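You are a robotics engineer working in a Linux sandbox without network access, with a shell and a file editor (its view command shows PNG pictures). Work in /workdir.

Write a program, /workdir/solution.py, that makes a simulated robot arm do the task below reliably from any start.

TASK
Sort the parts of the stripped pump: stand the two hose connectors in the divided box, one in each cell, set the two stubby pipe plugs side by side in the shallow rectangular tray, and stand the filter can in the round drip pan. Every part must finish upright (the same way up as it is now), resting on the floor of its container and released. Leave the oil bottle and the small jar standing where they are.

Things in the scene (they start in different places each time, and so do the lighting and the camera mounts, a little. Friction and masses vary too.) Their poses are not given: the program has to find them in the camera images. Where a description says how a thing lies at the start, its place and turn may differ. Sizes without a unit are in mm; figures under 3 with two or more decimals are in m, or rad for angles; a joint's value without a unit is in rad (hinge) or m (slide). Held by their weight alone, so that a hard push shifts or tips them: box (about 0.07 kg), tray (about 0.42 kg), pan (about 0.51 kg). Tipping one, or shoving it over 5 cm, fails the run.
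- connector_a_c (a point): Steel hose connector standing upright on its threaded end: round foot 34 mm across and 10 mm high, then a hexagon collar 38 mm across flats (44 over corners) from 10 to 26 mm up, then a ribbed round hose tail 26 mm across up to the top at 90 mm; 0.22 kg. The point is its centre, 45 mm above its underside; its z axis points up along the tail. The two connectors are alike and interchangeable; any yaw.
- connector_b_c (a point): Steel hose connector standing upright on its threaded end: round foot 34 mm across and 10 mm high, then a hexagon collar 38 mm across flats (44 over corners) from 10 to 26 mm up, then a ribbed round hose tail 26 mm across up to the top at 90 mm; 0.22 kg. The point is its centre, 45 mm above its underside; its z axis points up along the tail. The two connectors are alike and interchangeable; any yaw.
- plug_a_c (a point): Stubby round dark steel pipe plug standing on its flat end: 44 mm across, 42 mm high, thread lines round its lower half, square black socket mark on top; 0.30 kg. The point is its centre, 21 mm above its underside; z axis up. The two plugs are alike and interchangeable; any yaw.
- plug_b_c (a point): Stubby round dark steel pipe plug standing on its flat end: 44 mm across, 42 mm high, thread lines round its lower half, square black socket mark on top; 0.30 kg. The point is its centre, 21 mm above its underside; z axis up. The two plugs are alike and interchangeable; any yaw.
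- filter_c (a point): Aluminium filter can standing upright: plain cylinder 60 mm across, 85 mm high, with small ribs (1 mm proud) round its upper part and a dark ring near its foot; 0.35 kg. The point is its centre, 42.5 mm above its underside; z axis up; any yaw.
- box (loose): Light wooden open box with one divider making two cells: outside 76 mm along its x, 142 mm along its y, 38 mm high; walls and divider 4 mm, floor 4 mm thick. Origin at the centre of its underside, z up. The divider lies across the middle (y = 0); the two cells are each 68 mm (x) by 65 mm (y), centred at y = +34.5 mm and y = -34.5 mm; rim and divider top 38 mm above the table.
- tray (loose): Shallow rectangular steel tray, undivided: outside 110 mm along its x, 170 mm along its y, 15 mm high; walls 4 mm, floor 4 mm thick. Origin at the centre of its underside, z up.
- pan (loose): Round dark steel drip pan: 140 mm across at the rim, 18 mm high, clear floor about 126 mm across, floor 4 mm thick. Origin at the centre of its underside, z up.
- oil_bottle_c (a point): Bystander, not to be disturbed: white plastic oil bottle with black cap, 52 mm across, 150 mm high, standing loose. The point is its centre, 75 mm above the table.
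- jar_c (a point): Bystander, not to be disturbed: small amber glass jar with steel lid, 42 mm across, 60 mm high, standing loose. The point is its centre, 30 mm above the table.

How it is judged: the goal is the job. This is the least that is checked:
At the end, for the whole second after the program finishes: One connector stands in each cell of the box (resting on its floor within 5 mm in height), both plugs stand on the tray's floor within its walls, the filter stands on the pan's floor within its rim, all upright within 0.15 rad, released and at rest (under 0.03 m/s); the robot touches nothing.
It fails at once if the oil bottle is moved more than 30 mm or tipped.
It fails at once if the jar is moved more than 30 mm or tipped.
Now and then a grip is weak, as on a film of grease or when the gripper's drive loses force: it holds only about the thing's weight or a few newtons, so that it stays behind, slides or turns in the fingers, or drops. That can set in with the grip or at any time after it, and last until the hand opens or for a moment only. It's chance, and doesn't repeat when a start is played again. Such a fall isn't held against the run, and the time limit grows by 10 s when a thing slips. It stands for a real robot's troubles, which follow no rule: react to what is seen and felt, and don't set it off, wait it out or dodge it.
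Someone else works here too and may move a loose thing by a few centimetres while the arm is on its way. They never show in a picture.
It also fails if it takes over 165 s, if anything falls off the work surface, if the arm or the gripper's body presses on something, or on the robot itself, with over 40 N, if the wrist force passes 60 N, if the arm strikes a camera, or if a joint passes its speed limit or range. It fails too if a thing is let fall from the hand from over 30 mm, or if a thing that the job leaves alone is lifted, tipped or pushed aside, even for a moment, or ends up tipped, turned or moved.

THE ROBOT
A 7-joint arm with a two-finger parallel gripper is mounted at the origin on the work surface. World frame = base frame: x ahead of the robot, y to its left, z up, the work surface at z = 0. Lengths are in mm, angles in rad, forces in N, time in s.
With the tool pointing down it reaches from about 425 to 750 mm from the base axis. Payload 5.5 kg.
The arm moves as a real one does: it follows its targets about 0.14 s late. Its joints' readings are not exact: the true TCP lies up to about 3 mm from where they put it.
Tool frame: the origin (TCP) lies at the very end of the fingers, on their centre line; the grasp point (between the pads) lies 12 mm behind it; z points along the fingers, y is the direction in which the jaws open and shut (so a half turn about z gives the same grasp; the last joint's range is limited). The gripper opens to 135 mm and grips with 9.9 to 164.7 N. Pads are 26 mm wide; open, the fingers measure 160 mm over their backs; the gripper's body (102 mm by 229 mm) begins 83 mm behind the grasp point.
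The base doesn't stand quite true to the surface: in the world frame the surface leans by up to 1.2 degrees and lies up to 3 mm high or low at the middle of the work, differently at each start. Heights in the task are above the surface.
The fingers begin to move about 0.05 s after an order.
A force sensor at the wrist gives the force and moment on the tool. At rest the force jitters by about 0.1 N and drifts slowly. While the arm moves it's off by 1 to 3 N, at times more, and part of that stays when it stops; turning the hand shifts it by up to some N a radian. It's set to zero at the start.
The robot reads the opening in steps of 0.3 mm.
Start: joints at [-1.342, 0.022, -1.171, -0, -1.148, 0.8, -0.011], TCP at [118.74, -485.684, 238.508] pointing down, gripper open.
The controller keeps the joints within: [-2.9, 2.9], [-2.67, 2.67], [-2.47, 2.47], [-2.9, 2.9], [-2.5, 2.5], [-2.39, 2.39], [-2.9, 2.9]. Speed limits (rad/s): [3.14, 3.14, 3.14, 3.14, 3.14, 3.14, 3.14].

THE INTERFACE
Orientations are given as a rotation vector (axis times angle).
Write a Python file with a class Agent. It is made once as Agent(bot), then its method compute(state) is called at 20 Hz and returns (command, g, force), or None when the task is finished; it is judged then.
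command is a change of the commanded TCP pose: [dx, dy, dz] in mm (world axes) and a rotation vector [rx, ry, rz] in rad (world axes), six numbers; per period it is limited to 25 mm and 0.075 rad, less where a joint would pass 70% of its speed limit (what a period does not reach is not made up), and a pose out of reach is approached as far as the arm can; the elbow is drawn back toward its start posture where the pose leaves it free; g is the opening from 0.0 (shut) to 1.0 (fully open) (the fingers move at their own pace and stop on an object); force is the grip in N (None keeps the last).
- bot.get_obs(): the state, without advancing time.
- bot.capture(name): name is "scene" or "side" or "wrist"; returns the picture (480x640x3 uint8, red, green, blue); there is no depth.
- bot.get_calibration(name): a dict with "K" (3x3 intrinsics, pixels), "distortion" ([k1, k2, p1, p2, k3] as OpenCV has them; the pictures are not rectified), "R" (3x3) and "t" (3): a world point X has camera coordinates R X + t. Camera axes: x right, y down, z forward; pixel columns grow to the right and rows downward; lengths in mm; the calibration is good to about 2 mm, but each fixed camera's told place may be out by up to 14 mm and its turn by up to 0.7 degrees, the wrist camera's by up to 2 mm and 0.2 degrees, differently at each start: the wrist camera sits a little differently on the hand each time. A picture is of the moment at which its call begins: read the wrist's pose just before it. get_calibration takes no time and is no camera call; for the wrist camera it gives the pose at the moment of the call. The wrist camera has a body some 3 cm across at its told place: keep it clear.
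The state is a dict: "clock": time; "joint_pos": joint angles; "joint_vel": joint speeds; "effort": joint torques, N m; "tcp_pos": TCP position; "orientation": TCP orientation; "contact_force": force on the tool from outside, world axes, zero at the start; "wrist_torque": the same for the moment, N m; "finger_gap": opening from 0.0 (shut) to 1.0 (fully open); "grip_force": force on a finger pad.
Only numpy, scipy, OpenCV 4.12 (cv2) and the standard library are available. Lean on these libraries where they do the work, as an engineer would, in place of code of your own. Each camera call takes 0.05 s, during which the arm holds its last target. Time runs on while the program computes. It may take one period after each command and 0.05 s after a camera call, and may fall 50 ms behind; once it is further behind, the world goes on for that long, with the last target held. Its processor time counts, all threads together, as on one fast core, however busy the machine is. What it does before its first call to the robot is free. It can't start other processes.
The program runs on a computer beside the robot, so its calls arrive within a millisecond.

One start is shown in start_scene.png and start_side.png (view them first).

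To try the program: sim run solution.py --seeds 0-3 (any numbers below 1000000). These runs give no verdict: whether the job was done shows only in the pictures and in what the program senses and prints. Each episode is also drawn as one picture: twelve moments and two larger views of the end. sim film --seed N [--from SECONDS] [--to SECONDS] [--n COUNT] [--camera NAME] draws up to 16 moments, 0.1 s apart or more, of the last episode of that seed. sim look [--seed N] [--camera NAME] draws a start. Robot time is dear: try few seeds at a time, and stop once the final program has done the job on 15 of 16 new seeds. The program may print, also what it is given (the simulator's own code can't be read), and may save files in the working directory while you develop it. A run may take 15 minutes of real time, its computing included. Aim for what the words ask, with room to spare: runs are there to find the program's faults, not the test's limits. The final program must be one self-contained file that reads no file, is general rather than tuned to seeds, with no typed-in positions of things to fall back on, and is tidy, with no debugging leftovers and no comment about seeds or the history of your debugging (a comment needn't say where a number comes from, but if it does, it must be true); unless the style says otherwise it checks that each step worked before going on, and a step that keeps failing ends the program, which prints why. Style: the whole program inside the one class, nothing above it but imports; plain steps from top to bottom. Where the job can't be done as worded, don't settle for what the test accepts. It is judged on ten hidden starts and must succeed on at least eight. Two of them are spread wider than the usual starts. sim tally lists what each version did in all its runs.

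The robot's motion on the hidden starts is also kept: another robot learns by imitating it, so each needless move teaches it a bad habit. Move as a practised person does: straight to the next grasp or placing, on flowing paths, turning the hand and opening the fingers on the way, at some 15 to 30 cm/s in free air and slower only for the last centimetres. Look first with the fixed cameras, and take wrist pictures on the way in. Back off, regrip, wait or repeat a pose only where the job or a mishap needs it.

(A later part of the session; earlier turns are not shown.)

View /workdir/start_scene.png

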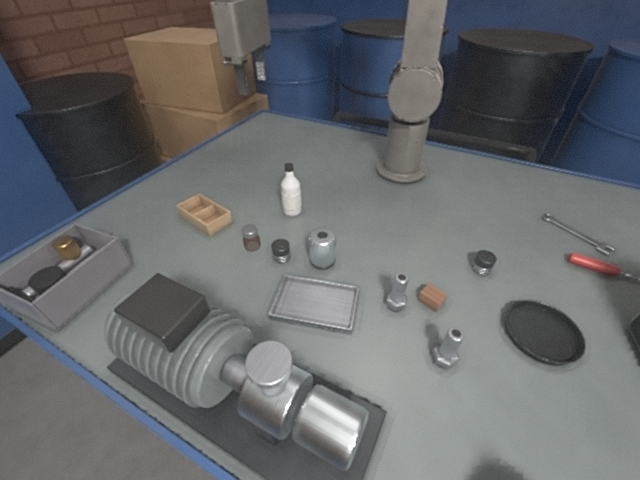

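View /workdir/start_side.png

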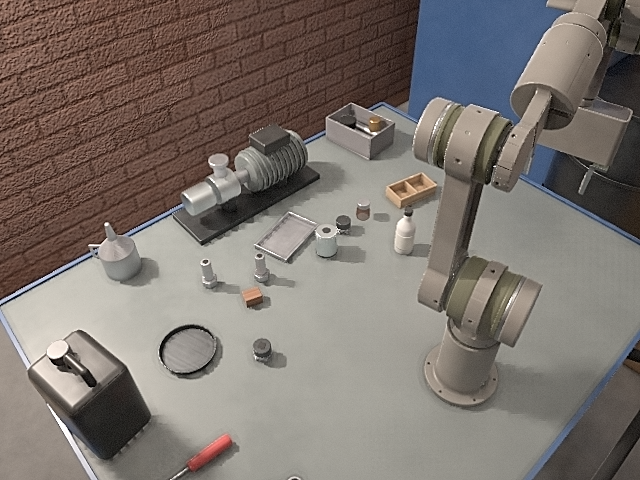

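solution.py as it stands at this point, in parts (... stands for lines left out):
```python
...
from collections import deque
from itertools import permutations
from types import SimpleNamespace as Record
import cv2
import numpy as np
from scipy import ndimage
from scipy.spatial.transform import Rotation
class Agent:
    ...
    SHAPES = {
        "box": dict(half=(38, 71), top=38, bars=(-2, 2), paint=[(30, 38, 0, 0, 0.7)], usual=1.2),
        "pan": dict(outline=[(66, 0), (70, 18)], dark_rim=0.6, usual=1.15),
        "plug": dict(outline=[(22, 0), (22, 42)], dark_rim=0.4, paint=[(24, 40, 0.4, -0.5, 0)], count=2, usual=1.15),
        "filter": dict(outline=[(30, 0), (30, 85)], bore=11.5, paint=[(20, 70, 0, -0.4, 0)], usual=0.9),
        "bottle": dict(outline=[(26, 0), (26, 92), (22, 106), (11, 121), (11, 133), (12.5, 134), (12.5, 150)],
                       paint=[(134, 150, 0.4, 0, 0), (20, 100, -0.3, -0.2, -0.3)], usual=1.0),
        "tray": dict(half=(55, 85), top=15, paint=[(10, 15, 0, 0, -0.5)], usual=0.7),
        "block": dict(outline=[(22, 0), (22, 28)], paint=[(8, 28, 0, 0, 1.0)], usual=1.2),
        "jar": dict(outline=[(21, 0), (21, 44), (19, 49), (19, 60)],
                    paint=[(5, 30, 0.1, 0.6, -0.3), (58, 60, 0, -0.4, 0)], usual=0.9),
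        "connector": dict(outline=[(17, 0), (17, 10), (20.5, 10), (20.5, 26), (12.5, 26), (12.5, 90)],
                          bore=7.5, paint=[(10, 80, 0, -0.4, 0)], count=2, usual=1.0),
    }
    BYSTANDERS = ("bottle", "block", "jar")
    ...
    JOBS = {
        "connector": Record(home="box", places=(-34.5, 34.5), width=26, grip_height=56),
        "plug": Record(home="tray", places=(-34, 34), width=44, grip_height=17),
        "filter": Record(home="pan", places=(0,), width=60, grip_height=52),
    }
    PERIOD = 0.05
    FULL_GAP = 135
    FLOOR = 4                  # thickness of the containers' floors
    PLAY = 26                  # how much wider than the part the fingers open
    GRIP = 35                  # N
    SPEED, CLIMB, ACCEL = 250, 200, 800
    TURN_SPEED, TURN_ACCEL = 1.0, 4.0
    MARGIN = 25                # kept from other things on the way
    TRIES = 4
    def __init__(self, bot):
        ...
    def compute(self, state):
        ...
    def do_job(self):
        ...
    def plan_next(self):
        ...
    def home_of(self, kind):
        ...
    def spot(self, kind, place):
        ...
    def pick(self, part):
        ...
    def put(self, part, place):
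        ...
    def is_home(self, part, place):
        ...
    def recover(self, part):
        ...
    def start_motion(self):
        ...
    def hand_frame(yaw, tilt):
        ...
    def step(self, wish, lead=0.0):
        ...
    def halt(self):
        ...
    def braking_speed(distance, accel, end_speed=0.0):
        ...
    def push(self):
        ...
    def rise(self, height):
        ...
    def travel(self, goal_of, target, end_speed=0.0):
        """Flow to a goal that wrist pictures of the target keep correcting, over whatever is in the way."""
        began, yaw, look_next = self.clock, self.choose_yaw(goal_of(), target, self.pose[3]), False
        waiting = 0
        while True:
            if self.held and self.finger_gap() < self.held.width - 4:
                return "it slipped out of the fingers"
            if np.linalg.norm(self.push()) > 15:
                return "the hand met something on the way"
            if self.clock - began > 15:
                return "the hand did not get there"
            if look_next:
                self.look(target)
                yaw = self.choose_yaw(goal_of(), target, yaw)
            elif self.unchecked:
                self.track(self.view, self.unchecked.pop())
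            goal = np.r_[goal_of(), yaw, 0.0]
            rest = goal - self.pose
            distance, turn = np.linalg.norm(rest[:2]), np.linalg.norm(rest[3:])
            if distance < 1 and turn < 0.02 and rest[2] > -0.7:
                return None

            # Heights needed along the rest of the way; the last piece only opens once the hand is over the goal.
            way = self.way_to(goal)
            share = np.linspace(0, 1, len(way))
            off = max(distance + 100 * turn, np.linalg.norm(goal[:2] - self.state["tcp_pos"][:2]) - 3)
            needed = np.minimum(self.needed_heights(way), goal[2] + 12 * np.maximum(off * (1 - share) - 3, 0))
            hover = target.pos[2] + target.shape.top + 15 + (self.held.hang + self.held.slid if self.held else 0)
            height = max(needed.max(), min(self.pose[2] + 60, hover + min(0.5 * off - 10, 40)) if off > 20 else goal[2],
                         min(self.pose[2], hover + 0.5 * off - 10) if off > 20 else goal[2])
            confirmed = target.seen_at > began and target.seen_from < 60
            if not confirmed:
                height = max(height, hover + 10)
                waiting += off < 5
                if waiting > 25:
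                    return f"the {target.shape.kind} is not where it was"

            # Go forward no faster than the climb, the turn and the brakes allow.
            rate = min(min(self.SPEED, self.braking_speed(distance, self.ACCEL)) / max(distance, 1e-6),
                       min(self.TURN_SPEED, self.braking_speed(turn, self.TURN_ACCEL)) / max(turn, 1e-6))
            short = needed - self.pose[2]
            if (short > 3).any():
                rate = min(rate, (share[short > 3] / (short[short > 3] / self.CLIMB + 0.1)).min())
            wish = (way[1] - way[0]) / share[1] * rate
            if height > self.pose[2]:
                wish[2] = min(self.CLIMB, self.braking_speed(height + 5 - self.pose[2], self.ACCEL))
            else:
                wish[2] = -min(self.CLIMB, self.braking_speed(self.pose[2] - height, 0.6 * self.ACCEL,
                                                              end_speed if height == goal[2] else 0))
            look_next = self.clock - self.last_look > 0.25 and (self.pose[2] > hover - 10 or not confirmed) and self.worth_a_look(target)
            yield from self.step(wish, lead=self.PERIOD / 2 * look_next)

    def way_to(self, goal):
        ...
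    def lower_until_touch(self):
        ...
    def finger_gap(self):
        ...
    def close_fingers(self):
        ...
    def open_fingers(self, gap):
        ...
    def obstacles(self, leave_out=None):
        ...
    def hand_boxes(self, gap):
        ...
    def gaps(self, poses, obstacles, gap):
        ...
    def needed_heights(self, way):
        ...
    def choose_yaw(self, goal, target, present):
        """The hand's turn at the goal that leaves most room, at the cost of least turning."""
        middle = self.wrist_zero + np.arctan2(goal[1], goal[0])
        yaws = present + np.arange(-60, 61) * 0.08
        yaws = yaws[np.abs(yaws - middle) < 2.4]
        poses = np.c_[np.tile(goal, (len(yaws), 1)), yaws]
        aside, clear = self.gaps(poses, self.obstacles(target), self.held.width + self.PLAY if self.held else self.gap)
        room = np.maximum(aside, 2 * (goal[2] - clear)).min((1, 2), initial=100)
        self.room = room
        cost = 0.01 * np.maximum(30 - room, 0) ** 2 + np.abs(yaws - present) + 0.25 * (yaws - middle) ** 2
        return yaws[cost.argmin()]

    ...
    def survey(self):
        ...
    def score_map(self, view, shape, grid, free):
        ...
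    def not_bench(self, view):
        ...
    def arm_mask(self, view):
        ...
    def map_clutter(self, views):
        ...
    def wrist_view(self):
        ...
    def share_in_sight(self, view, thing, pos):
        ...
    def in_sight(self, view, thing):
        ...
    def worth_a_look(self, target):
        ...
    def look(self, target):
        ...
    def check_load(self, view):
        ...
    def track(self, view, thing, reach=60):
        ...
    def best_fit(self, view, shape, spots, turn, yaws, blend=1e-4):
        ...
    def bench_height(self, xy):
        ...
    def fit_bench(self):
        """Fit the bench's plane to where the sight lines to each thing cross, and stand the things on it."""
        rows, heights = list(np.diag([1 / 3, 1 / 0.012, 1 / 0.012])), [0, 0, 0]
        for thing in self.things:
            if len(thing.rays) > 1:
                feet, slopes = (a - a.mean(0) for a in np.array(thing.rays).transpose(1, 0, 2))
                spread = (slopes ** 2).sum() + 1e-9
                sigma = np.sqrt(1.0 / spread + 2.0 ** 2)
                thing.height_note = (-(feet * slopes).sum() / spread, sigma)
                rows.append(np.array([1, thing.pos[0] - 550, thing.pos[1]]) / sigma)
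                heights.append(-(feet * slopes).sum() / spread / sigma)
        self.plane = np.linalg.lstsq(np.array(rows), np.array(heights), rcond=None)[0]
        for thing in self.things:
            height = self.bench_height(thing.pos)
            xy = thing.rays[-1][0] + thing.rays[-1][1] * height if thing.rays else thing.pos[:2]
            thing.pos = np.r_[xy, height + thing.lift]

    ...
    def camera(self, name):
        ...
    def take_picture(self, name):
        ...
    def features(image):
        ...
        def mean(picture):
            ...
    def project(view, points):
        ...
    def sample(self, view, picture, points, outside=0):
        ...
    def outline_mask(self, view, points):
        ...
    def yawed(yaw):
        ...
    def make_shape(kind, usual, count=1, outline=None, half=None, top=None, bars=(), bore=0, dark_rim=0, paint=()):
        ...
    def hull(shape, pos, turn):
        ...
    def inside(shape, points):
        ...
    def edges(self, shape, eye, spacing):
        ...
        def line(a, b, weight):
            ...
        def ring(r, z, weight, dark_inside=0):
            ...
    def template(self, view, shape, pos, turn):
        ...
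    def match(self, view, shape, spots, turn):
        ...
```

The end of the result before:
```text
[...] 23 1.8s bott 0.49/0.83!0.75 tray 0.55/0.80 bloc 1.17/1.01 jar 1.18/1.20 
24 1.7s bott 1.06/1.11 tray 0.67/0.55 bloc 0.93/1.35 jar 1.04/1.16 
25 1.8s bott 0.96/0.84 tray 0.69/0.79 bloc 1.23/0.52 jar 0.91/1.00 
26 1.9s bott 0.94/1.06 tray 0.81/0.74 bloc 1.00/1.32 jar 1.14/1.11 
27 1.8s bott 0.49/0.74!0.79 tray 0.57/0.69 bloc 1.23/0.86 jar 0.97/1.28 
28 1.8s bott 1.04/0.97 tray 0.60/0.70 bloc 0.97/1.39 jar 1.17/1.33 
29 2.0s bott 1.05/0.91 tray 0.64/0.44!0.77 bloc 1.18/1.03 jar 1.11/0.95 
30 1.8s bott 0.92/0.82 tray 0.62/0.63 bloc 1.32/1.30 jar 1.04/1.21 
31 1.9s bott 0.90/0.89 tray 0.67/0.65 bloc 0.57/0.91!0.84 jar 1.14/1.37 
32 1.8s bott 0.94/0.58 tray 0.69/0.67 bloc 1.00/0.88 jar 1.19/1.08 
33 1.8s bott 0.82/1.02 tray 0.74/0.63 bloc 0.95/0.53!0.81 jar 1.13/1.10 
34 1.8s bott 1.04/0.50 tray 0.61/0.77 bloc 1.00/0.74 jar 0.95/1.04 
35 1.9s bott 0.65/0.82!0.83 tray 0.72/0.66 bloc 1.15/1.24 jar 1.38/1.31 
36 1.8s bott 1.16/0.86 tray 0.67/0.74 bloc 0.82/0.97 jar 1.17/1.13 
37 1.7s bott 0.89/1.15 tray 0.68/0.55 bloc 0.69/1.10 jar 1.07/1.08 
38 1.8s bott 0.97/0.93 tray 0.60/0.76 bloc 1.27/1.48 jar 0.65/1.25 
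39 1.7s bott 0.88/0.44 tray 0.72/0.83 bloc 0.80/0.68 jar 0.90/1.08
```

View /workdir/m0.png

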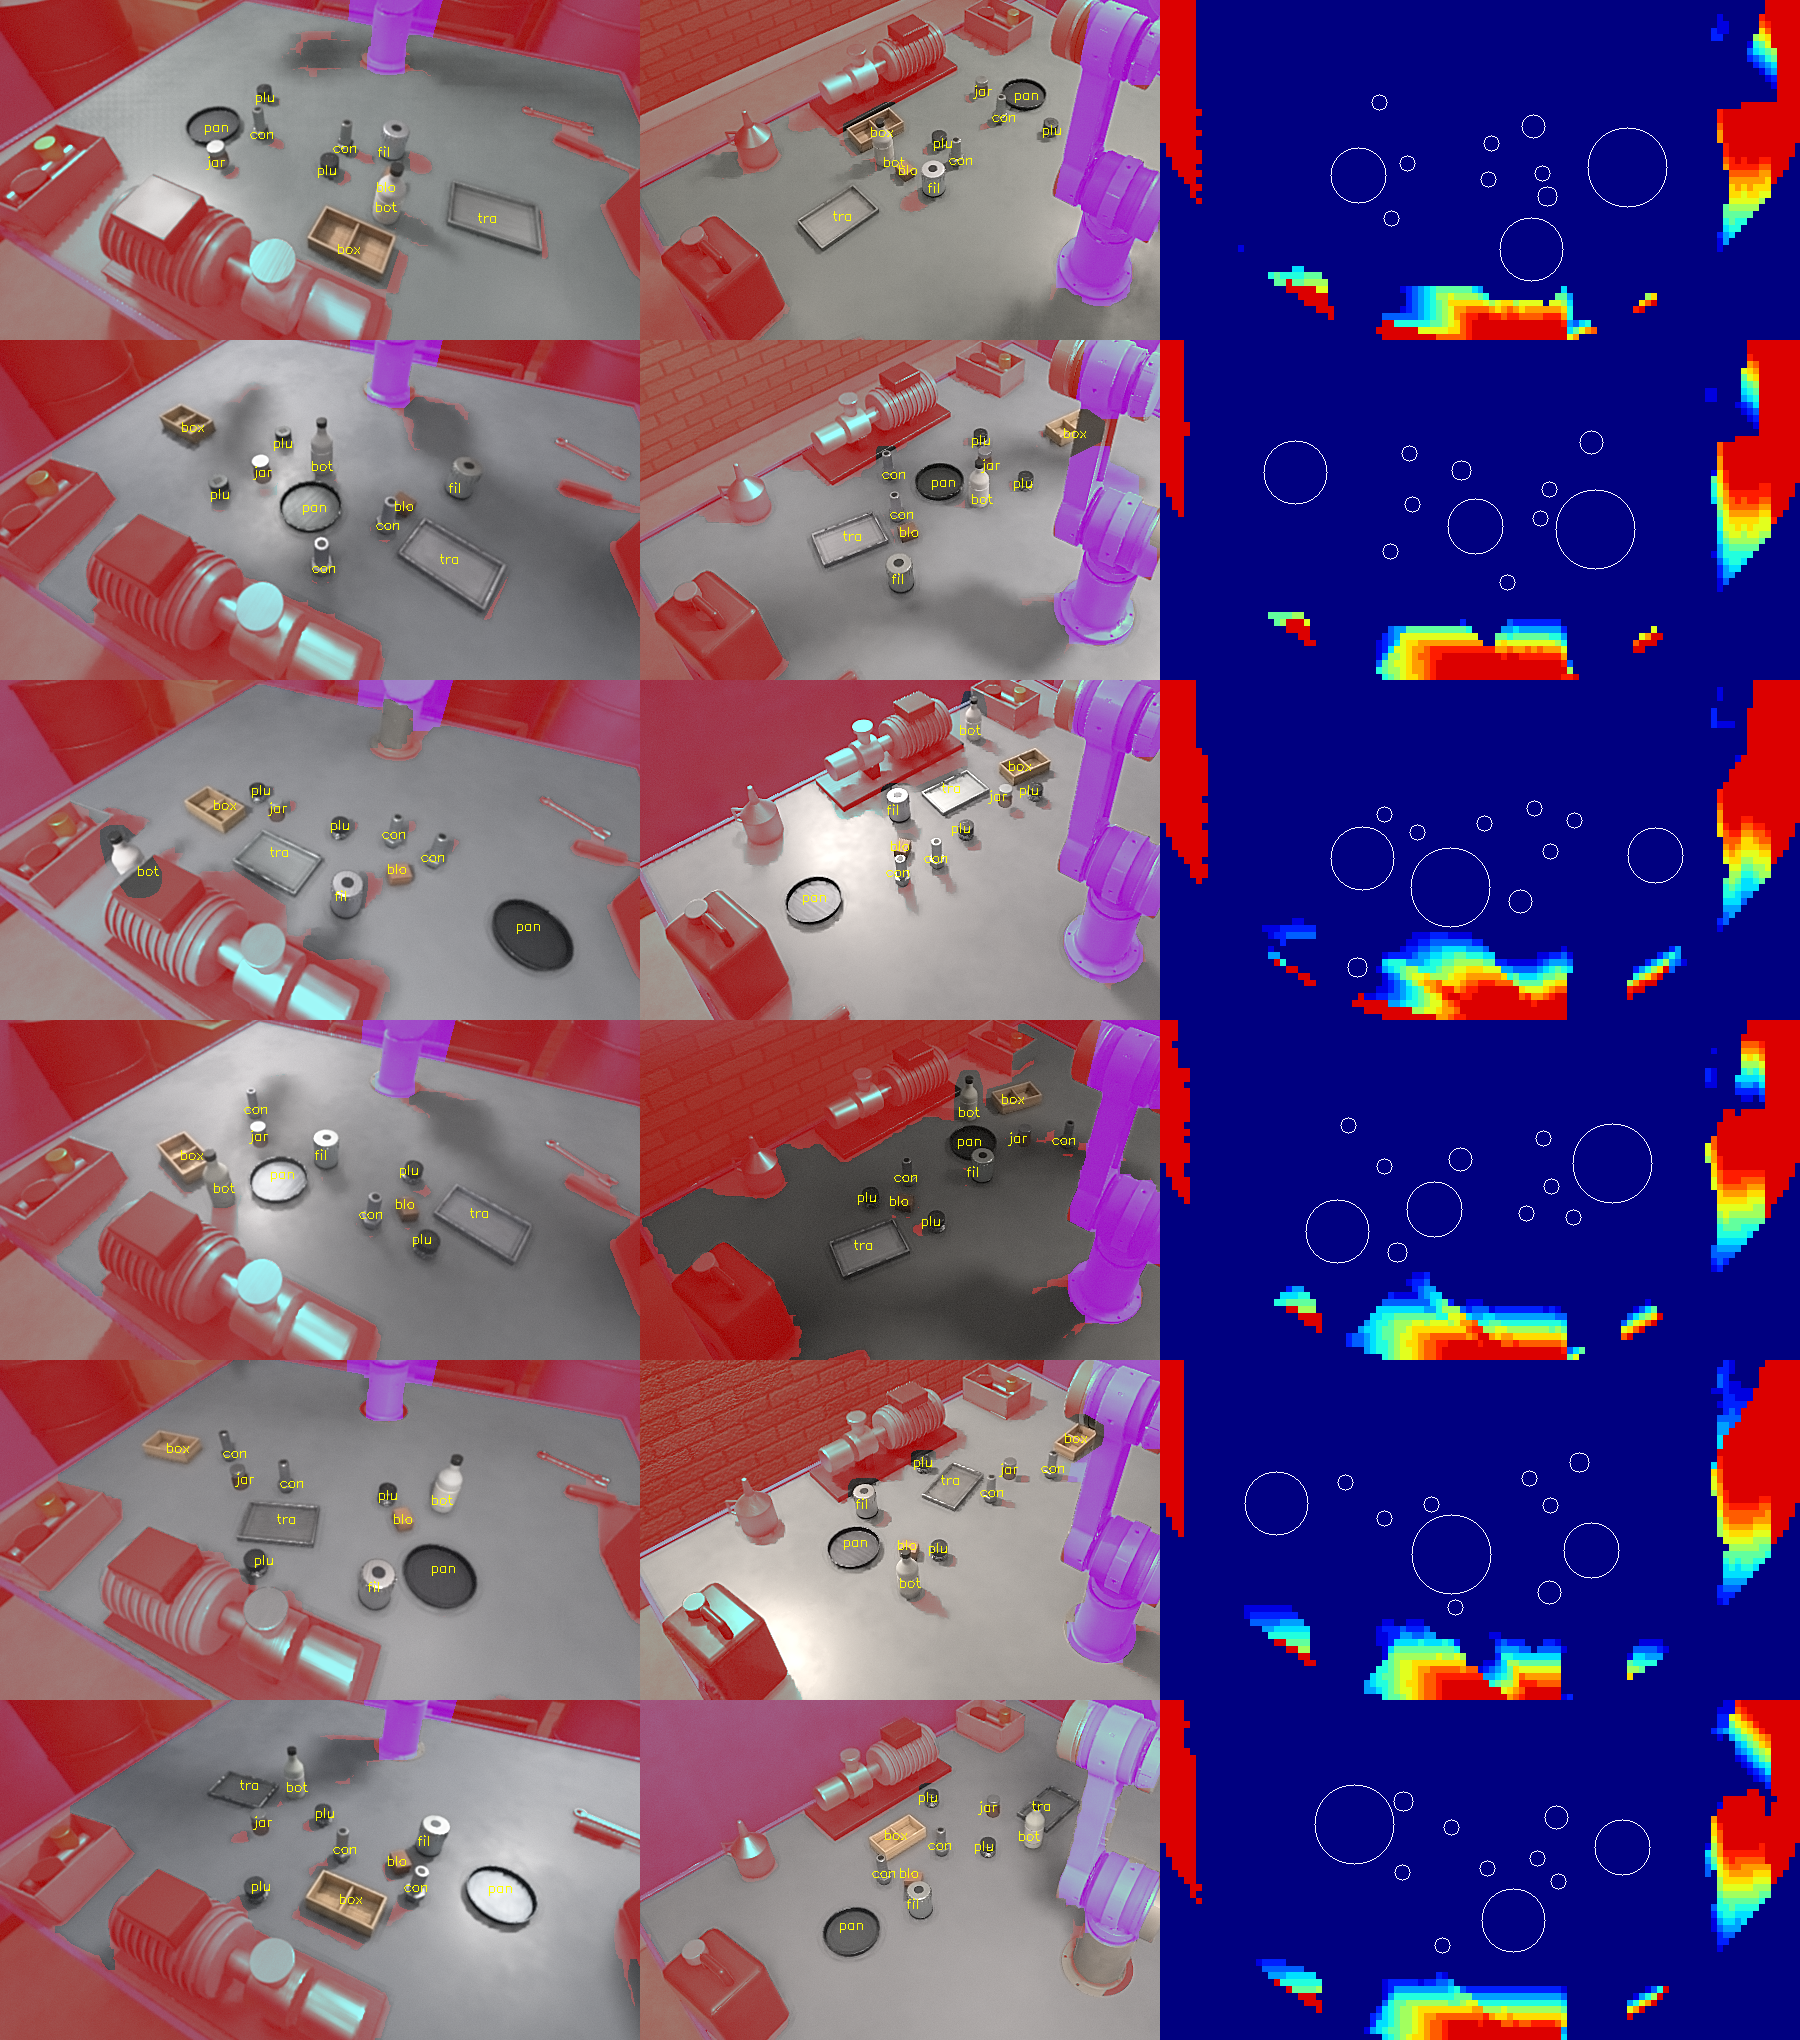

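```bash
cd /workdir; mkdir -p logs; cat > dev/wrap_tail.py <<'E'

import pickle, time, traceback
Base=Agent
class Agent(Base):
    def __init__(s,bot):
        s.L=dict(states=[],pics=[],notes=[]); s.t0=None
        super().__init__(bot)
    def note(s,*a): s.L['notes'].append((round(s.state['clock'],2),)+a)
    def take_picture(s,name):
        o=s.bot.get_obs(); c=s.bot.get_calibration(name)
        v=super().take_picture(name); v.id=len(s.L['pics']); s.L['pics'].append(dict(name=name,obs=o,cal=c,img=v.image,fits=[])); return v
    def track(s,view,thing,*a,**k):
        s.track_note=None
        ok=super().track(view,thing,*a,**k); n=s.track_note
        if n:
            s.note('track',view.id,thing.shape.kind,ok,*np.round(n[:3],2).tolist(),n[3].round(1).tolist())
            s.L['pics'][view.id]['fits'].append((thing.shape.kind,ok,n))
        return ok
    def check_load(s,view):
        s.load_note=None
        r=super().check_load(view); s.note('load',view.id,s.load_note and np.round(s.load_note,2).tolist()); return r
    def travel(s,g,t,*a,**k):
        s.note('TRAVEL',t.shape.kind); r=yield from super().travel(g,t,*a,**k); s.note('ARRIVED',r,'room',round(float(s.room_note),1),'q7',round(s.state['joint_pos'][6],2),'plane',(s.plane*[1,100,100]).round(2).tolist()); return r
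    def lower_until_touch(s):
        z=s.pose[2]; r=yield from super().lower_until_touch(); s.note('TOUCH',r,'lowered',round(z-s.state['tcp_pos'][2],1)); return r
    def compute(s,st):
        t=time.process_time()
        try: r=super().compute(st)
        except Exception: traceback.print_exc(); print(traceback.format_exc()); r=None
        s.L['states'].append(dict(st,cpu=time.process_time()-t,pose=getattr(s,'pose',np.zeros(5)).copy(),sent=s.sent.pos.copy() if hasattr(s,'sent') else None,gap=s.gap))
        if r is None:
            for n in('scene','side'):
                s.L['pics'].append(dict(name=n,obs=st,cal=s.bot.get_calibration(n),img=np.array(s.bot.capture(n)),fits=[]))
            s.L['things']=[(t.shape.kind,t.pos,getattr(t,'height_note',None)) for t in s.things]
            f=f'/workdir/logs/{time.time_ns()%10**13}.pk'; print(f); pickle.dump(s.L,open(f,'wb'))
        return r
E
cat > dev/go.sh <<'E'
cd /workdir; cat ${2:-solution.py} dev/wrap_tail.py > dev/wrapped.py; sim run dev/wrapped.py --seeds $1 > last.log
python3 - <<'P'
import re,os
seed=None
for l in open('/workdir/last.log'):
    m=re.match(r'seed (\d+):',l)
    if m: seed=m[1]
    if l.strip().startswith('/workdir/logs/'): os.rename(l.strip(),f'/workdir/logs/s{seed}.pk')
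    elif 'printed:' not in l: print(l.rstrip().replace("peaks (forces smoothed over 0.04 s; joint_speed as a share of its limit)","peaks"))
P
E
cat > dev/show.py <<'E'
import pickle,sys,numpy as np,cv2
sys.path.insert(0,'/workdir')
np.set_printoptions(precision=1,suppress=True,linewidth=200)
L=pickle.load(open(f'/workdir/logs/s{sys.argv[2]}.pk','rb')); mode=sys.argv[1]
t0,t1=map(float,sys.argv[3:5]) if len(sys.argv)>4 else (0,999)
if mode in('n','N'):
    for n in L['notes']:
        if t0<=n[0]<=t1 and (mode=='n' or n[1].isupper()): print(*n)
    if mode=='n':
      for t in L['things']: print(t)
if mode=='s':
    for s in L['states']:
        if t0<=s['clock']<=t1: print(round(s['clock'],2),s['tcp_pos'],s['pose'][:3],s['pose'][3:].round(2).tolist(),s['contact_force'],round(s['finger_gap']*135,1),round(s['grip_force'],1),round(s['cpu']*1e3))
if mode=='p':
    from solution import Agent,Record
    A=Agent(None); I=[]
    for i,p in enumerate(L['pics']):
        if not t0<=p['obs']['clock']<=t1: continue
        c=p['cal']; v=Record(R=c['R'],t=c['t'],K=c['K'],k=c['distortion'],eye=-c['R'].T@c['t'],scale=1)
        im=p['img'][...,::-1].copy()
        for k,ok,n in p['fits']:
            pos,turn=n[3:5]; e=A.edges(A.shapes[k],turn.T@(v.eye-pos),4)[0]
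            for u in A.project(v,pos+e@turn.T): cv2.circle(im,tuple(u.round().astype(int)),1,(0,255,0) if ok else (0,0,255),-1)
        cv2.putText(im,f"{i} t={p['obs']['clock']:.2f}",(5,25),0,.8,(0,255,255),2); I.append(im)
    w=3 if len(I)<=12 else 5
    I=I[:30]
    while len(I)%w: I.append(I[0]*0)
    M=np.vstack([np.hstack(I[i:i+w]) for i in range(0,len(I),w)]); f=1900/M.shape[1]
    cv2.imwrite('/workdir/m.png',cv2.resize(M,None,fx=f,fy=f,interpolation=cv2.INTER_AREA))
if mode=='g':
    import matplotlib; matplotlib.use('Agg'); import matplotlib.pyplot as P
    S=[s for s in L['states'][1:] if t0<=s['clock']<=t1]; T=np.array([s['clock'] for s in S]); X=np.array([s['tcp_pos'] for s in S])
    f,a=P.subplots(5,figsize=(19,13)); a[0].plot(T,X[:,2]); a[0].plot(T,[s['finger_gap']*135 for s in S])
    V=np.diff(X,axis=0)/np.diff(T)[:,None]; a[1].plot(T[1:],np.hypot(V[:,0],V[:,1]),T[1:],V[:,2],T[1:],np.linalg.norm(V,axis=1),'k:')
    a[2].plot(T,[s['contact_force'] for s in S]); a[3].plot(T,[s['joint_pos'] for s in S]); a[4].plot(T,[s['cpu']*1e3 for s in S]); P.tight_layout(); P.savefig('/workdir/m.png')
E
sed -i 's/^        self.room = room$//; s/^        return yaws\[cost.argmin()\]/        self.room_note = room[cost.argmin()]\n&/' solution.py
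python3 -c "import matplotlib"; bash dev/go.sh 0;  python3 dev/show.py n 0
```

```text
seed 0: ran (19.06 s, 1.81 s of it while the program computed)
  peaks: {'wrist_N': 2.67, 'joint_speed': 0.16}
    17.0 s: filter: the hand did not get there
    Stopped at 17.6 s: the filter is not to be seen
seed 0 drawn, picture: /workdir/pics/film_46_0.png
1 run
1.91 TRAVEL filter
16.96 ARRIVED the hand did not get there room 48.8 q7 -0.01 plane [0.0, 0.0, 0.0]
17.61 track 2 filter False 0.0 0.0 0.0 [403.0, -108.0, 0.0]
('box', array([ 523., -264.,    0.]), None)
('pan', array([599.5,  61.5,   0. ]), None)
('plug', array([ 661., -147.,    0.]), None)
('plug', array([538., -84.,   0.]), None)
('filter', array([ 403., -108.,    0.]), None)
('bottle', array([458.5,  67.5,   0. ]), None)
('tray', array([499., 480.,   0.]), None)
('block', array([491.5, 165. ,   0. ]), None)
('jar', array([ 622. , -322.5,    0. ]), None)
('connector', array([547., 231.,   0.]), None)
('connector', array([329.5, 271.5,   0. ]), None)
Traceback (most recent call last):
  File "<string>", line 1, in <module>
    import matplotlib
ModuleNotFoundError: No module named 'matplotlib'
```

```bash
cd /workdir; python3 dev/show.py s 0 0 6 | awk 'NR%3==1'
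```

```text
0.0 [ 118.7 -485.3  238. ] [ 118.7 -485.3  238. ] [1.81, 0.0] [0. 0. 0.] 135.0 0.0 1832
2.06 [ 118.7 -485.3  238. ] [ 118.7 -485.3  238. ] [1.81, 0.0] [0.1 0.1 0. ] 122.5 0.0 4
2.21 [ 118.7 -485.3  238. ] [ 118.7 -485.3  238. ] [1.81, 0.0] [-0.2  0.1  0.1] 93.4 0.0 4
2.36 [ 118.7 -485.3  238. ] [ 118.7 -485.3  238. ] [1.81, 0.0] [ 0.1  0.3 -0.1] 86.3 0.0 3
2.51 [ 118.7 -485.3  238. ] [ 118.7 -485.3  238. ] [1.81, 0.0] [-0.1  0.1 -0.1] 86.0 0.0 3
2.66 [ 118.7 -485.4  238.5] [ 118.7 -485.3  238. ] [1.81, 0.0] [0.1 0.2 0.2] 86.0 0.0 3
2.81 [ 118.7 -485.4  238.9] [ 118.7 -485.3  238. ] [1.81, 0.0] [ 0.   0.1 -0.1] 86.0 0.0 3
2.96 [ 118.7 -485.4  239. ] [ 118.7 -485.3  238. ] [1.81, 0.0] [ 0.1  0.2 -0.2] 86.0 0.0 2
3.11 [ 118.9 -486.2  239. ] [ 118.7 -485.3  238. ] [1.81, 0.0] [ 0.4  0.4 -0.2] 86.0 0.0 3
3.26 [ 118.9 -486.2  239. ] [ 118.7 -485.3  238. ] [1.81, 0.0] [ 0.3  0.2 -0.3] 86.0 0.0 3
3.41 [ 118.9 -486.2  239. ] [ 118.7 -485.3  238. ] [1.81, 0.0] [ 0.1 -0.1 -0.4] 86.0 0.0 3
3.56 [ 118.9 -486.2  239. ] [ 118.7 -485.3  238. ] [1.81, 0.0] [ 0.2  0.1 -0.1] 86.0 0.0 3
3.71 [ 118.9 -486.2  239. ] [ 118.7 -485.3  238. ] [1.81, 0.0] [ 0.2  0.  -0.5] 86.0 0.0 3
3.86 [ 118.9 -486.2  239. ] [ 118.7 -485.3  238. ] [1.81, 0.0] [ 0.2  0.  -0.2] 86.0 0.0 2
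4.01 [ 118.9 -486.2  239. ] [ 118.7 -485.3  238. ] [1.81, 0.0] [ 0.4  0.3 -0.4] 86.0 0.0 3
4.16 [ 118.9 -486.2  239. ] [ 118.7 -485.3  238. ] [1.81, 0.0] [ 0.2 -0.2 -0.2] 86.0 0.0 2
4.31 [ 118.9 -486.2  239. ] [ 118.7 -485.3  238. ] [1.81, 0.0] [ 0.3  0.1 -0.6] 86.0 0.0 4
4.46 [ 118.9 -486.2  239. ] [ 118.7 -485.3  238. ] [1.81, 0.0] [ 0.2  0.1 -0.2] 86.0 0.0 3
4.61 [ 118.9 -486.2  239. ] [ 118.7 -485.3  238. ] [1.81, 0.0] [ 0.1  0.2 -0.2] 86.0 0.0 3
4.76 [ 118.9 -486.2  239. ] [ 118.7 -485.3  238. ] [1.81, 0.0] [ 0.3  0.1 -0.4] 86.0 0.0 2
4.91 [ 118.9 -486.2  239. ] [ 118.7 -485.3  238. ] [1.81, 0.0] [ 0.5  0.1 -0.5] 86.0 0.0 2
5.06 [ 118.9 -486.2  239. ] [ 118.7 -485.3  238. ] [1.81, 0.0] [ 0.2  0.2 -0.5] 86.0 0.0 3
5.21 [ 118.9 -486.2  239. ] [ 118.7 -485.3  238. ] [1.81, 0.0] [ 0.3  0.1 -0.4] 86.0 0.0 3
5.36 [ 118.9 -486.2  239. ] [ 118.7 -485.3  238. ] [1.81, 0.0] [0.2 0.1 0. ] 86.0 0.0 3
5.51 [ 118.9 -486.2  239. ] [ 118.7 -485.3  238. ] [1.81, 0.0] [ 0.2  0.1 -0.1] 86.0 0.0 3
5.66 [ 118.9 -486.2  239. ] [ 118.7 -485.3  238. ] [1.81, 0.0] [ 0.5  0.1 -0.3] 86.0 0.0 3
5.81 [ 118.9 -486.2  239. ] [ 118.7 -485.3  238. ] [1.81, 0.0] [ 0.3  0.4 -0.4] 86.0 0.0 3
5.96 [ 118.9 -486.2  239. ] [ 118.7 -485.3  238. ] [1.81, 0.0] [ 0.1  0.3 -0.5] 86.0 0.0 3
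```

```bash
cd /workdir; python3 - <<'E'
s=open('solution.py').read()
s=s.replace("distance, turn = np.linalg.norm(rest[:2]), np.linalg.norm(rest[3:])","distance, turn = np.linalg.norm(rest[:2]) + 1e-3, np.linalg.norm(rest[3:]) + 1e-5")
s=s.replace("/ max(distance, 1e-6)","/ distance").replace("/ max(turn, 1e-6)","/ turn")
open('solution.py','w').write(s)
s=open('dev/show.py').read()
s=s[:s.index("if mode=='g'")]+'''if mode=='g':
    S=[s for s in L['states'][1:] if t0<=s['clock']<=t1]; T=np.array([s['clock'] for s in S]); X=np.array([s['tcp_pos'] for s in S])
    V=np.diff(X,axis=0)/np.diff(T)[:,None]; V=np.vstack([V[:1],V])
    panels=[np.c_[X[:,2],[s['finger_gap']*135 for s in S]],np.c_[np.hypot(V[:,0],V[:,1]),V[:,2]],np.array([s['contact_force'] for s in S]),np.array([s['joint_pos'] for s in S]),np.array([[s['cpu']*1e3] for s in S])]
    im=np.full((1250,1900,3),255,'u1'); C=[(200,0,0),(0,130,0),(0,0,220),(0,150,200),(150,0,150),(120,120,0),(0,0,0)]
    fx=lambda t:50+(t-T[0])/(T[-1]-T[0])*1840
    for t in range(int(T[0])+1,int(T[-1])+1): cv2.line(im,(int(fx(t)),0),(int(fx(t)),1250),(225,)*3); cv2.putText(im,str(t),(int(fx(t)),1245),0,.4,(0,0,0))
    for k,Y in enumerate(panels):
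        lo,hi=min(Y.min(),0),Y.max(); fy=lambda y:k*250+235-(y-lo)/(hi-lo)*225
        for y in (lo,0,hi,hi/2): cv2.line(im,(50,int(fy(y))),(1900,int(fy(y))),(200,)*3); cv2.putText(im,f'{y:.1f}',(0,int(fy(y))+4),0,.4,(0,0,0))
        for j in range(Y.shape[1]): cv2.polylines(im,[np.c_[fx(T),fy(Y[:,j])].astype('i4')],0,C[j],1,16)
    cv2.imwrite('/workdir/m.png',im)
'''
open('dev/show.py','w').write(s)
E
bash dev/go.sh 0;  python3 dev/show.py n 0; python3 dev/show.py g 0
```

View /workdir/m.png

```text
seed 0: ran (38.71 s, 1.81 s of it while the program computed)
  peaks: {'wrist_N': 26.25, 'joint_speed': 0.31}
    All five parts are put away after 37.3 s.
seed 0 drawn, picture: /workdir/pics/film_47_0.png
1 run
1.91 TRAVEL filter
3.16 track 2 filter False 0.14 0.48 45.57 [395.5, -152.9, 0.0]
3.26 track 2 box True 0.53 0.65 5.98 [520.8, -269.6, 0.0]
3.56 track 3 filter True 0.92 0.91 17.34 [419.7, -112.6, 0.0]
3.66 track 3 jar False 0.66 0.49 19.33 [639.2, -331.4, 0.0]
3.71 track 3 box True 0.74 0.67 21.27 [541.9, -272.1, 0.0]
3.96 track 4 filter True 1.0 1.0 2.32 [420.6, -114.7, 0.0]
4.06 track 4 plug True 0.91 0.92 16.28 [553.0, -90.3, 1.5]
4.31 track 5 filter True 0.92 1.0 1.91 [418.9, -115.9, 1.9]
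4.41 track 5 plug True 1.11 1.0 0.77 [552.9, -90.3, 3.1]
5.01 ARRIVED None room 55.6 q7 1.05 plane [2.69, -0.56, -0.49]
5.31 TRAVEL pan
5.81 load 6 [0.85, -3.0, 1.0]
5.81 track 6 pan True 0.51 0.49 21.73 [613.9, 45.2, 2.1]
6.21 load 7 [0.76, -3.0, 1.0]
6.21 track 7 pan True 1.05 0.87 6.65 [616.4, 51.4, 2.1]
6.31 track 7 bottle True 1.3 1.0 17.83 [475.7, 62.7, -0.1]
6.61 load 8 [0.86, -1.0, 0.0]
6.61 track 8 pan True 0.88 0.63 2.76 [616.0, 52.9, -2.0]
6.71 track 8 plug True 0.88 0.87 1.38 [554.0, -92.2, 0.1]
6.76 track 8 bottle True 0.94 0.93 2.4 [474.0, 61.1, -0.3]
7.01 load 9 [0.83, -1.0, 0.0]
7.01 track 9 pan True 0.79 0.59 0.81 [616.4, 52.5, -1.2]
7.11 track 9 bottle True 0.57 0.75 1.43 [473.2, 60.5, 0.7]
7.16 track 9 plug True 0.96 1.0 1.07 [554.5, -92.2, 1.3]
7.21 ARRIVED None room 43.7 q7 0.85 plane [0.72, -1.85, -0.83]
7.36 TOUCH None lowered -1.7
7.96 track 10 filter True 1.15 1.0 3.25 [619.5, 51.3, 3.1]
7.96 TRAVEL connector
8.31 track 11 connector True 0.62 0.61 17.75 [564.5, 228.1, -0.9]
8.41 track 11 block True 1.05 0.84 13.76 [505.3, 164.7, 0.2]
8.46 track 11 bottle True 1.01 0.99 1.08 [474.2, 60.0, 1.0]
8.51 track 11 plug True 0.93 1.0 0.34 [554.6, -92.4, 0.7]
8.56 track 11 pan True 0.91 0.74 2.67 [616.9, 50.0, -0.8]
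8.71 track 12 connector True 1.25 1.0 2.82 [564.6, 225.1, -0.3]
8.81 track 12 block True 1.17 1.0 11.88 [508.9, 153.2, 2.5]
8.86 track 12 bottle True 0.56 0.66 1.01 [475.8, 61.0, 6.1]
8.91 track 12 pan True 0.64 0.58 2.04 [615.8, 53.2, 3.2]
9.11 track 13 connector True 1.04 1.0 0.33 [563.2, 225.3, 7.9]
9.21 track 13 block True 1.17 1.0 1.85 [508.6, 156.4, 7.7]
9.76 ARRIVED None room 50.0 q7 1.14 plane [3.72, -2.26, 2.22]
10.06 TRAVEL box
11.51 load 14 [1.08, -2.0, 0.0]
11.51 track 14 box True 0.46 0.58 19.52 [543.4, -253.2, -2.2]
11.61 track 14 bottle True 0.62 0.74 1.78 [475.4, 63.3, 6.8]
11.66 track 14 pan True 1.05 1.0 2.96 [616.7, 56.1, 3.4]
11.91 load 15 [1.1, 0.0, -1.0]
11.91 track 15 box True 0.73 0.76 22.98 [541.0, -275.3, -1.2]
12.01 track 15 plug True 1.03 1.0 0.38 [554.8, -91.3, 2.2]
12.06 track 15 pan True 0.61 0.61 14.67 [616.6, 41.3, 4.3]
12.31 load 16 [1.04, -2.0, 0.0]
12.31 track 16 box True 0.78 0.68 3.9 [543.2, -271.8, -0.7]
12.41 track 16 plug True 1.11 1.0 19.08 [678.6, -154.4, 3.1]
12.46 track 16 plug True 1.02 1.0 0.7 [553.5, -91.4, 4.9]
12.71 load 17 [1.06, -3.0, 1.0]
12.71 track 17 box True 0.88 0.81 1.95 [542.2, -273.0, 1.9]
13.21 ARRIVED None room 26.3 q7 0.24 plane [6.34, -0.85, 1.9]
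13.56 TOUCH None lowered 4.4
14.21 track 18 connector True 1.08 1.0 0.38 [539.1, -307.6, 5.2]
14.21 TRAVEL plug
14.46 track 19 plug True 0.53 0.71 11.57 [668.3, -159.1, 2.5]
14.56 track 19 jar True 1.17 0.9 22.04 [641.5, -332.7, -4.2]
14.61 track 19 box True 1.06 1.0 0.88 [543.7, -274.1, -1.6]
15.01 track 20 plug True 0.51 0.74 3.61 [673.7, -156.4, -0.7]
15.11 track 20 plug True 0.97 1.0 2.07 [555.2, -89.5, 3.7]
15.16 track 20 jar True 1.34 1.0 0.28 [640.9, -332.6, -3.7]
15.21 track 20 box True 1.02 1.0 3.12 [543.2, -270.9, -0.8]
15.41 track 21 plug True 0.98 1.0 8.23 [680.6, -153.1, 0.5]
15.51 track 21 plug True 0.82 0.95 10.26 [559.6, -98.3, 2.6]
15.56 track 21 box True 0.47 0.43 1.04 [544.3, -271.4, -3.1]
15.81 track 22 plug True 0.96 1.0 0.78 [682.3, -153.6, -3.2]
16.31 ARRIVED None room 6.3 q7 -0.26 plane [4.21, -2.64, 3.33]
16.61 TRAVEL tray
18.96 load 23 [1.39, -2.0, 0.0]
18.96 track 23 tray True 0.54 0.49 21.38 [515.0, 465.8, 21.5]
19.06 track 23 block True 1.14 1.0 11.53 [505.0, 168.6, 10.6]
19.11 track 23 pan True 0.87 0.71 16.5 [615.3, 57.3, 5.7]
19.36 load 24 [1.32, -5.0, 1.0]
19.36 track 24 tray True 0.57 0.42 4.75 [514.7, 466.7, 25.9]
19.76 load 25 [1.15, -3.0, 0.0]
19.76 track 25 tray True 0.82 0.56 1.54 [513.8, 470.9, 21.5]
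20.16 load 26 [1.01, -5.0, 1.0]
20.16 track 26 tray True 0.95 0.71 0.95 [514.1, 473.0, 18.7]
20.56 load 27 [1.12, -6.0, 1.0]
20.56 track 27 tray True 0.89 0.69 2.39 [513.6, 475.5, 17.6]
20.96 load 28 [1.12, -6.0, 1.0]
20.96 track 28 tray True 0.79 0.68 1.46 [512.3, 475.1, 16.2]
21.16 ARRIVED None room 15.5 q7 -0.7 plane [3.62, -3.26, 2.31]
22.01 TOUCH None lowered 17.4
22.66 track 29 plug True 0.98 1.0 4.29 [515.4, 504.4, 19.8]
22.66 TRAVEL connector
24.26 track 30 connector True 1.32 0.95 17.67 [347.1, 269.8, 13.7]
24.36 track 30 tray True 0.97 0.71 4.48 [509.4, 471.8, 15.9]
24.66 track 31 connector True 1.34 1.0 0.63 [346.9, 269.1, 12.8]
24.76 track 31 block True 1.06 0.86 5.25 [507.9, 164.4, 8.8]
25.06 track 32 connector True 1.16 1.0 1.25 [345.6, 268.9, 11.6]
25.16 track 32 block True 1.05 0.89 4.78 [505.1, 160.8, 7.9]
25.71 ARRIVED None room 100.0 q7 -0.82 plane [3.95, -0.93, 1.62]
26.01 TRAVEL box
28.21 load 33 [0.99, -1.0, 0.0]
28.21 track 33 box True 0.78 0.66 5.56 [541.1, -266.0, -0.4]
28.31 track 33 plug False 0.53 0.55 10.46 [551.9, -91.4, 3.0]
28.61 load 34 [0.86, 0.0, -1.0]
28.61 track 34 box True 0.95 0.82 1.78 [540.6, -267.6, 0.9]
28.71 track 34 jar True 1.27 1.0 5.77 [636.6, -325.5, 0.3]
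29.31 ARRIVED None room 32.3 q7 -1.89 plane [6.19, -0.42, 0.76]
29.66 TOUCH None lowered 4.7
30.31 track 35 connector True 0.9 1.0 1.43 [543.7, -232.4, 8.2]
30.31 TRAVEL plug
30.66 track 36 plug True 0.71 0.78 7.98 [552.1, -97.2, 5.4]
30.76 track 36 jar True 1.19 0.93 0.71 [635.4, -326.0, 3.3]
30.81 track 36 box True 1.08 0.91 0.71 [540.6, -267.3, 4.4]
31.06 track 37 plug True 0.94 1.0 11.47 [551.8, -86.1, 6.0]
31.46 track 38 plug True 0.95 1.0 0.62 [552.0, -87.0, 6.4]
32.01 ARRIVED None room 63.6 q7 -1.64 plane [7.01, -0.12, 0.5]
32.31 TRAVEL tray
35.21 load 39 [1.03, 0.0, -1.0]
35.21 track 39 tray True 0.54 0.42 3.18 [514.2, 474.6, 9.5]
35.61 load 40 [0.87, -1.0, 0.0]
35.61 track 40 tray True 0.53 0.42 5.4 [510.1, 478.2, 9.3]
36.01 load 41 [0.83, 2.0, -1.0]
36.01 track 41 tray True 0.56 0.41 0.51 [510.4, 477.5, 9.7]
36.21 ARRIVED None room 18.7 q7 -0.76 plane [7.11, -0.09, 0.58]
36.61 TOUCH None lowered 2.2
37.21 track 42 plug True 0.98 1.0 1.08 [506.5, 444.1, 13.9]
('box', array([ 540.6, -267.6,    7.2]), (np.float64(5.859445348719315), np.float64(2.420206650288447)))
('pan', array([614.6,  58.1,   8.6]), (np.float64(-0.9369346858522897), np.float64(2.442767115860635)))
('plug', array([515.5, 506.7,  14.4]), (np.float64(-20.776447280031086), np.float64(3.6898313697734797)))
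('plug', array([506.5, 444. ,  14.1]), (np.float64(2.331863128981424), np.float64(2.069359579928723)))
('filter', array([616.3,  54. ,  12.6]), (np.float64(7.285765748916536), np.float64(3.3491312430744546)))
('bottle', array([475.4,  62.9,   8.5]), (np.float64(7.654266789650832), np.float64(2.284512160512823)))
('tray', array([510.4, 477.2,  10.3]), (np.float64(9.385859635509481), np.float64(2.4787089031084473)))
('block', array([504.5, 160.9,   8.9]), (np.float64(15.217326049714934), np.float64(2.417364857752745)))
('jar', array([ 634.1, -325.5,    7. ]), (np.float64(10.644874780927044), np.float64(3.0753569796113123)))
('connector', array([ 537.3, -306.1,   11. ]), (np.float64(7.551493948410997), np.float64(3.1097125734851363)))
('connector', array([ 543.7, -233.7,   11.3]), (np.float64(9.599131182291472), np.float64(3.430210589796527)))
```

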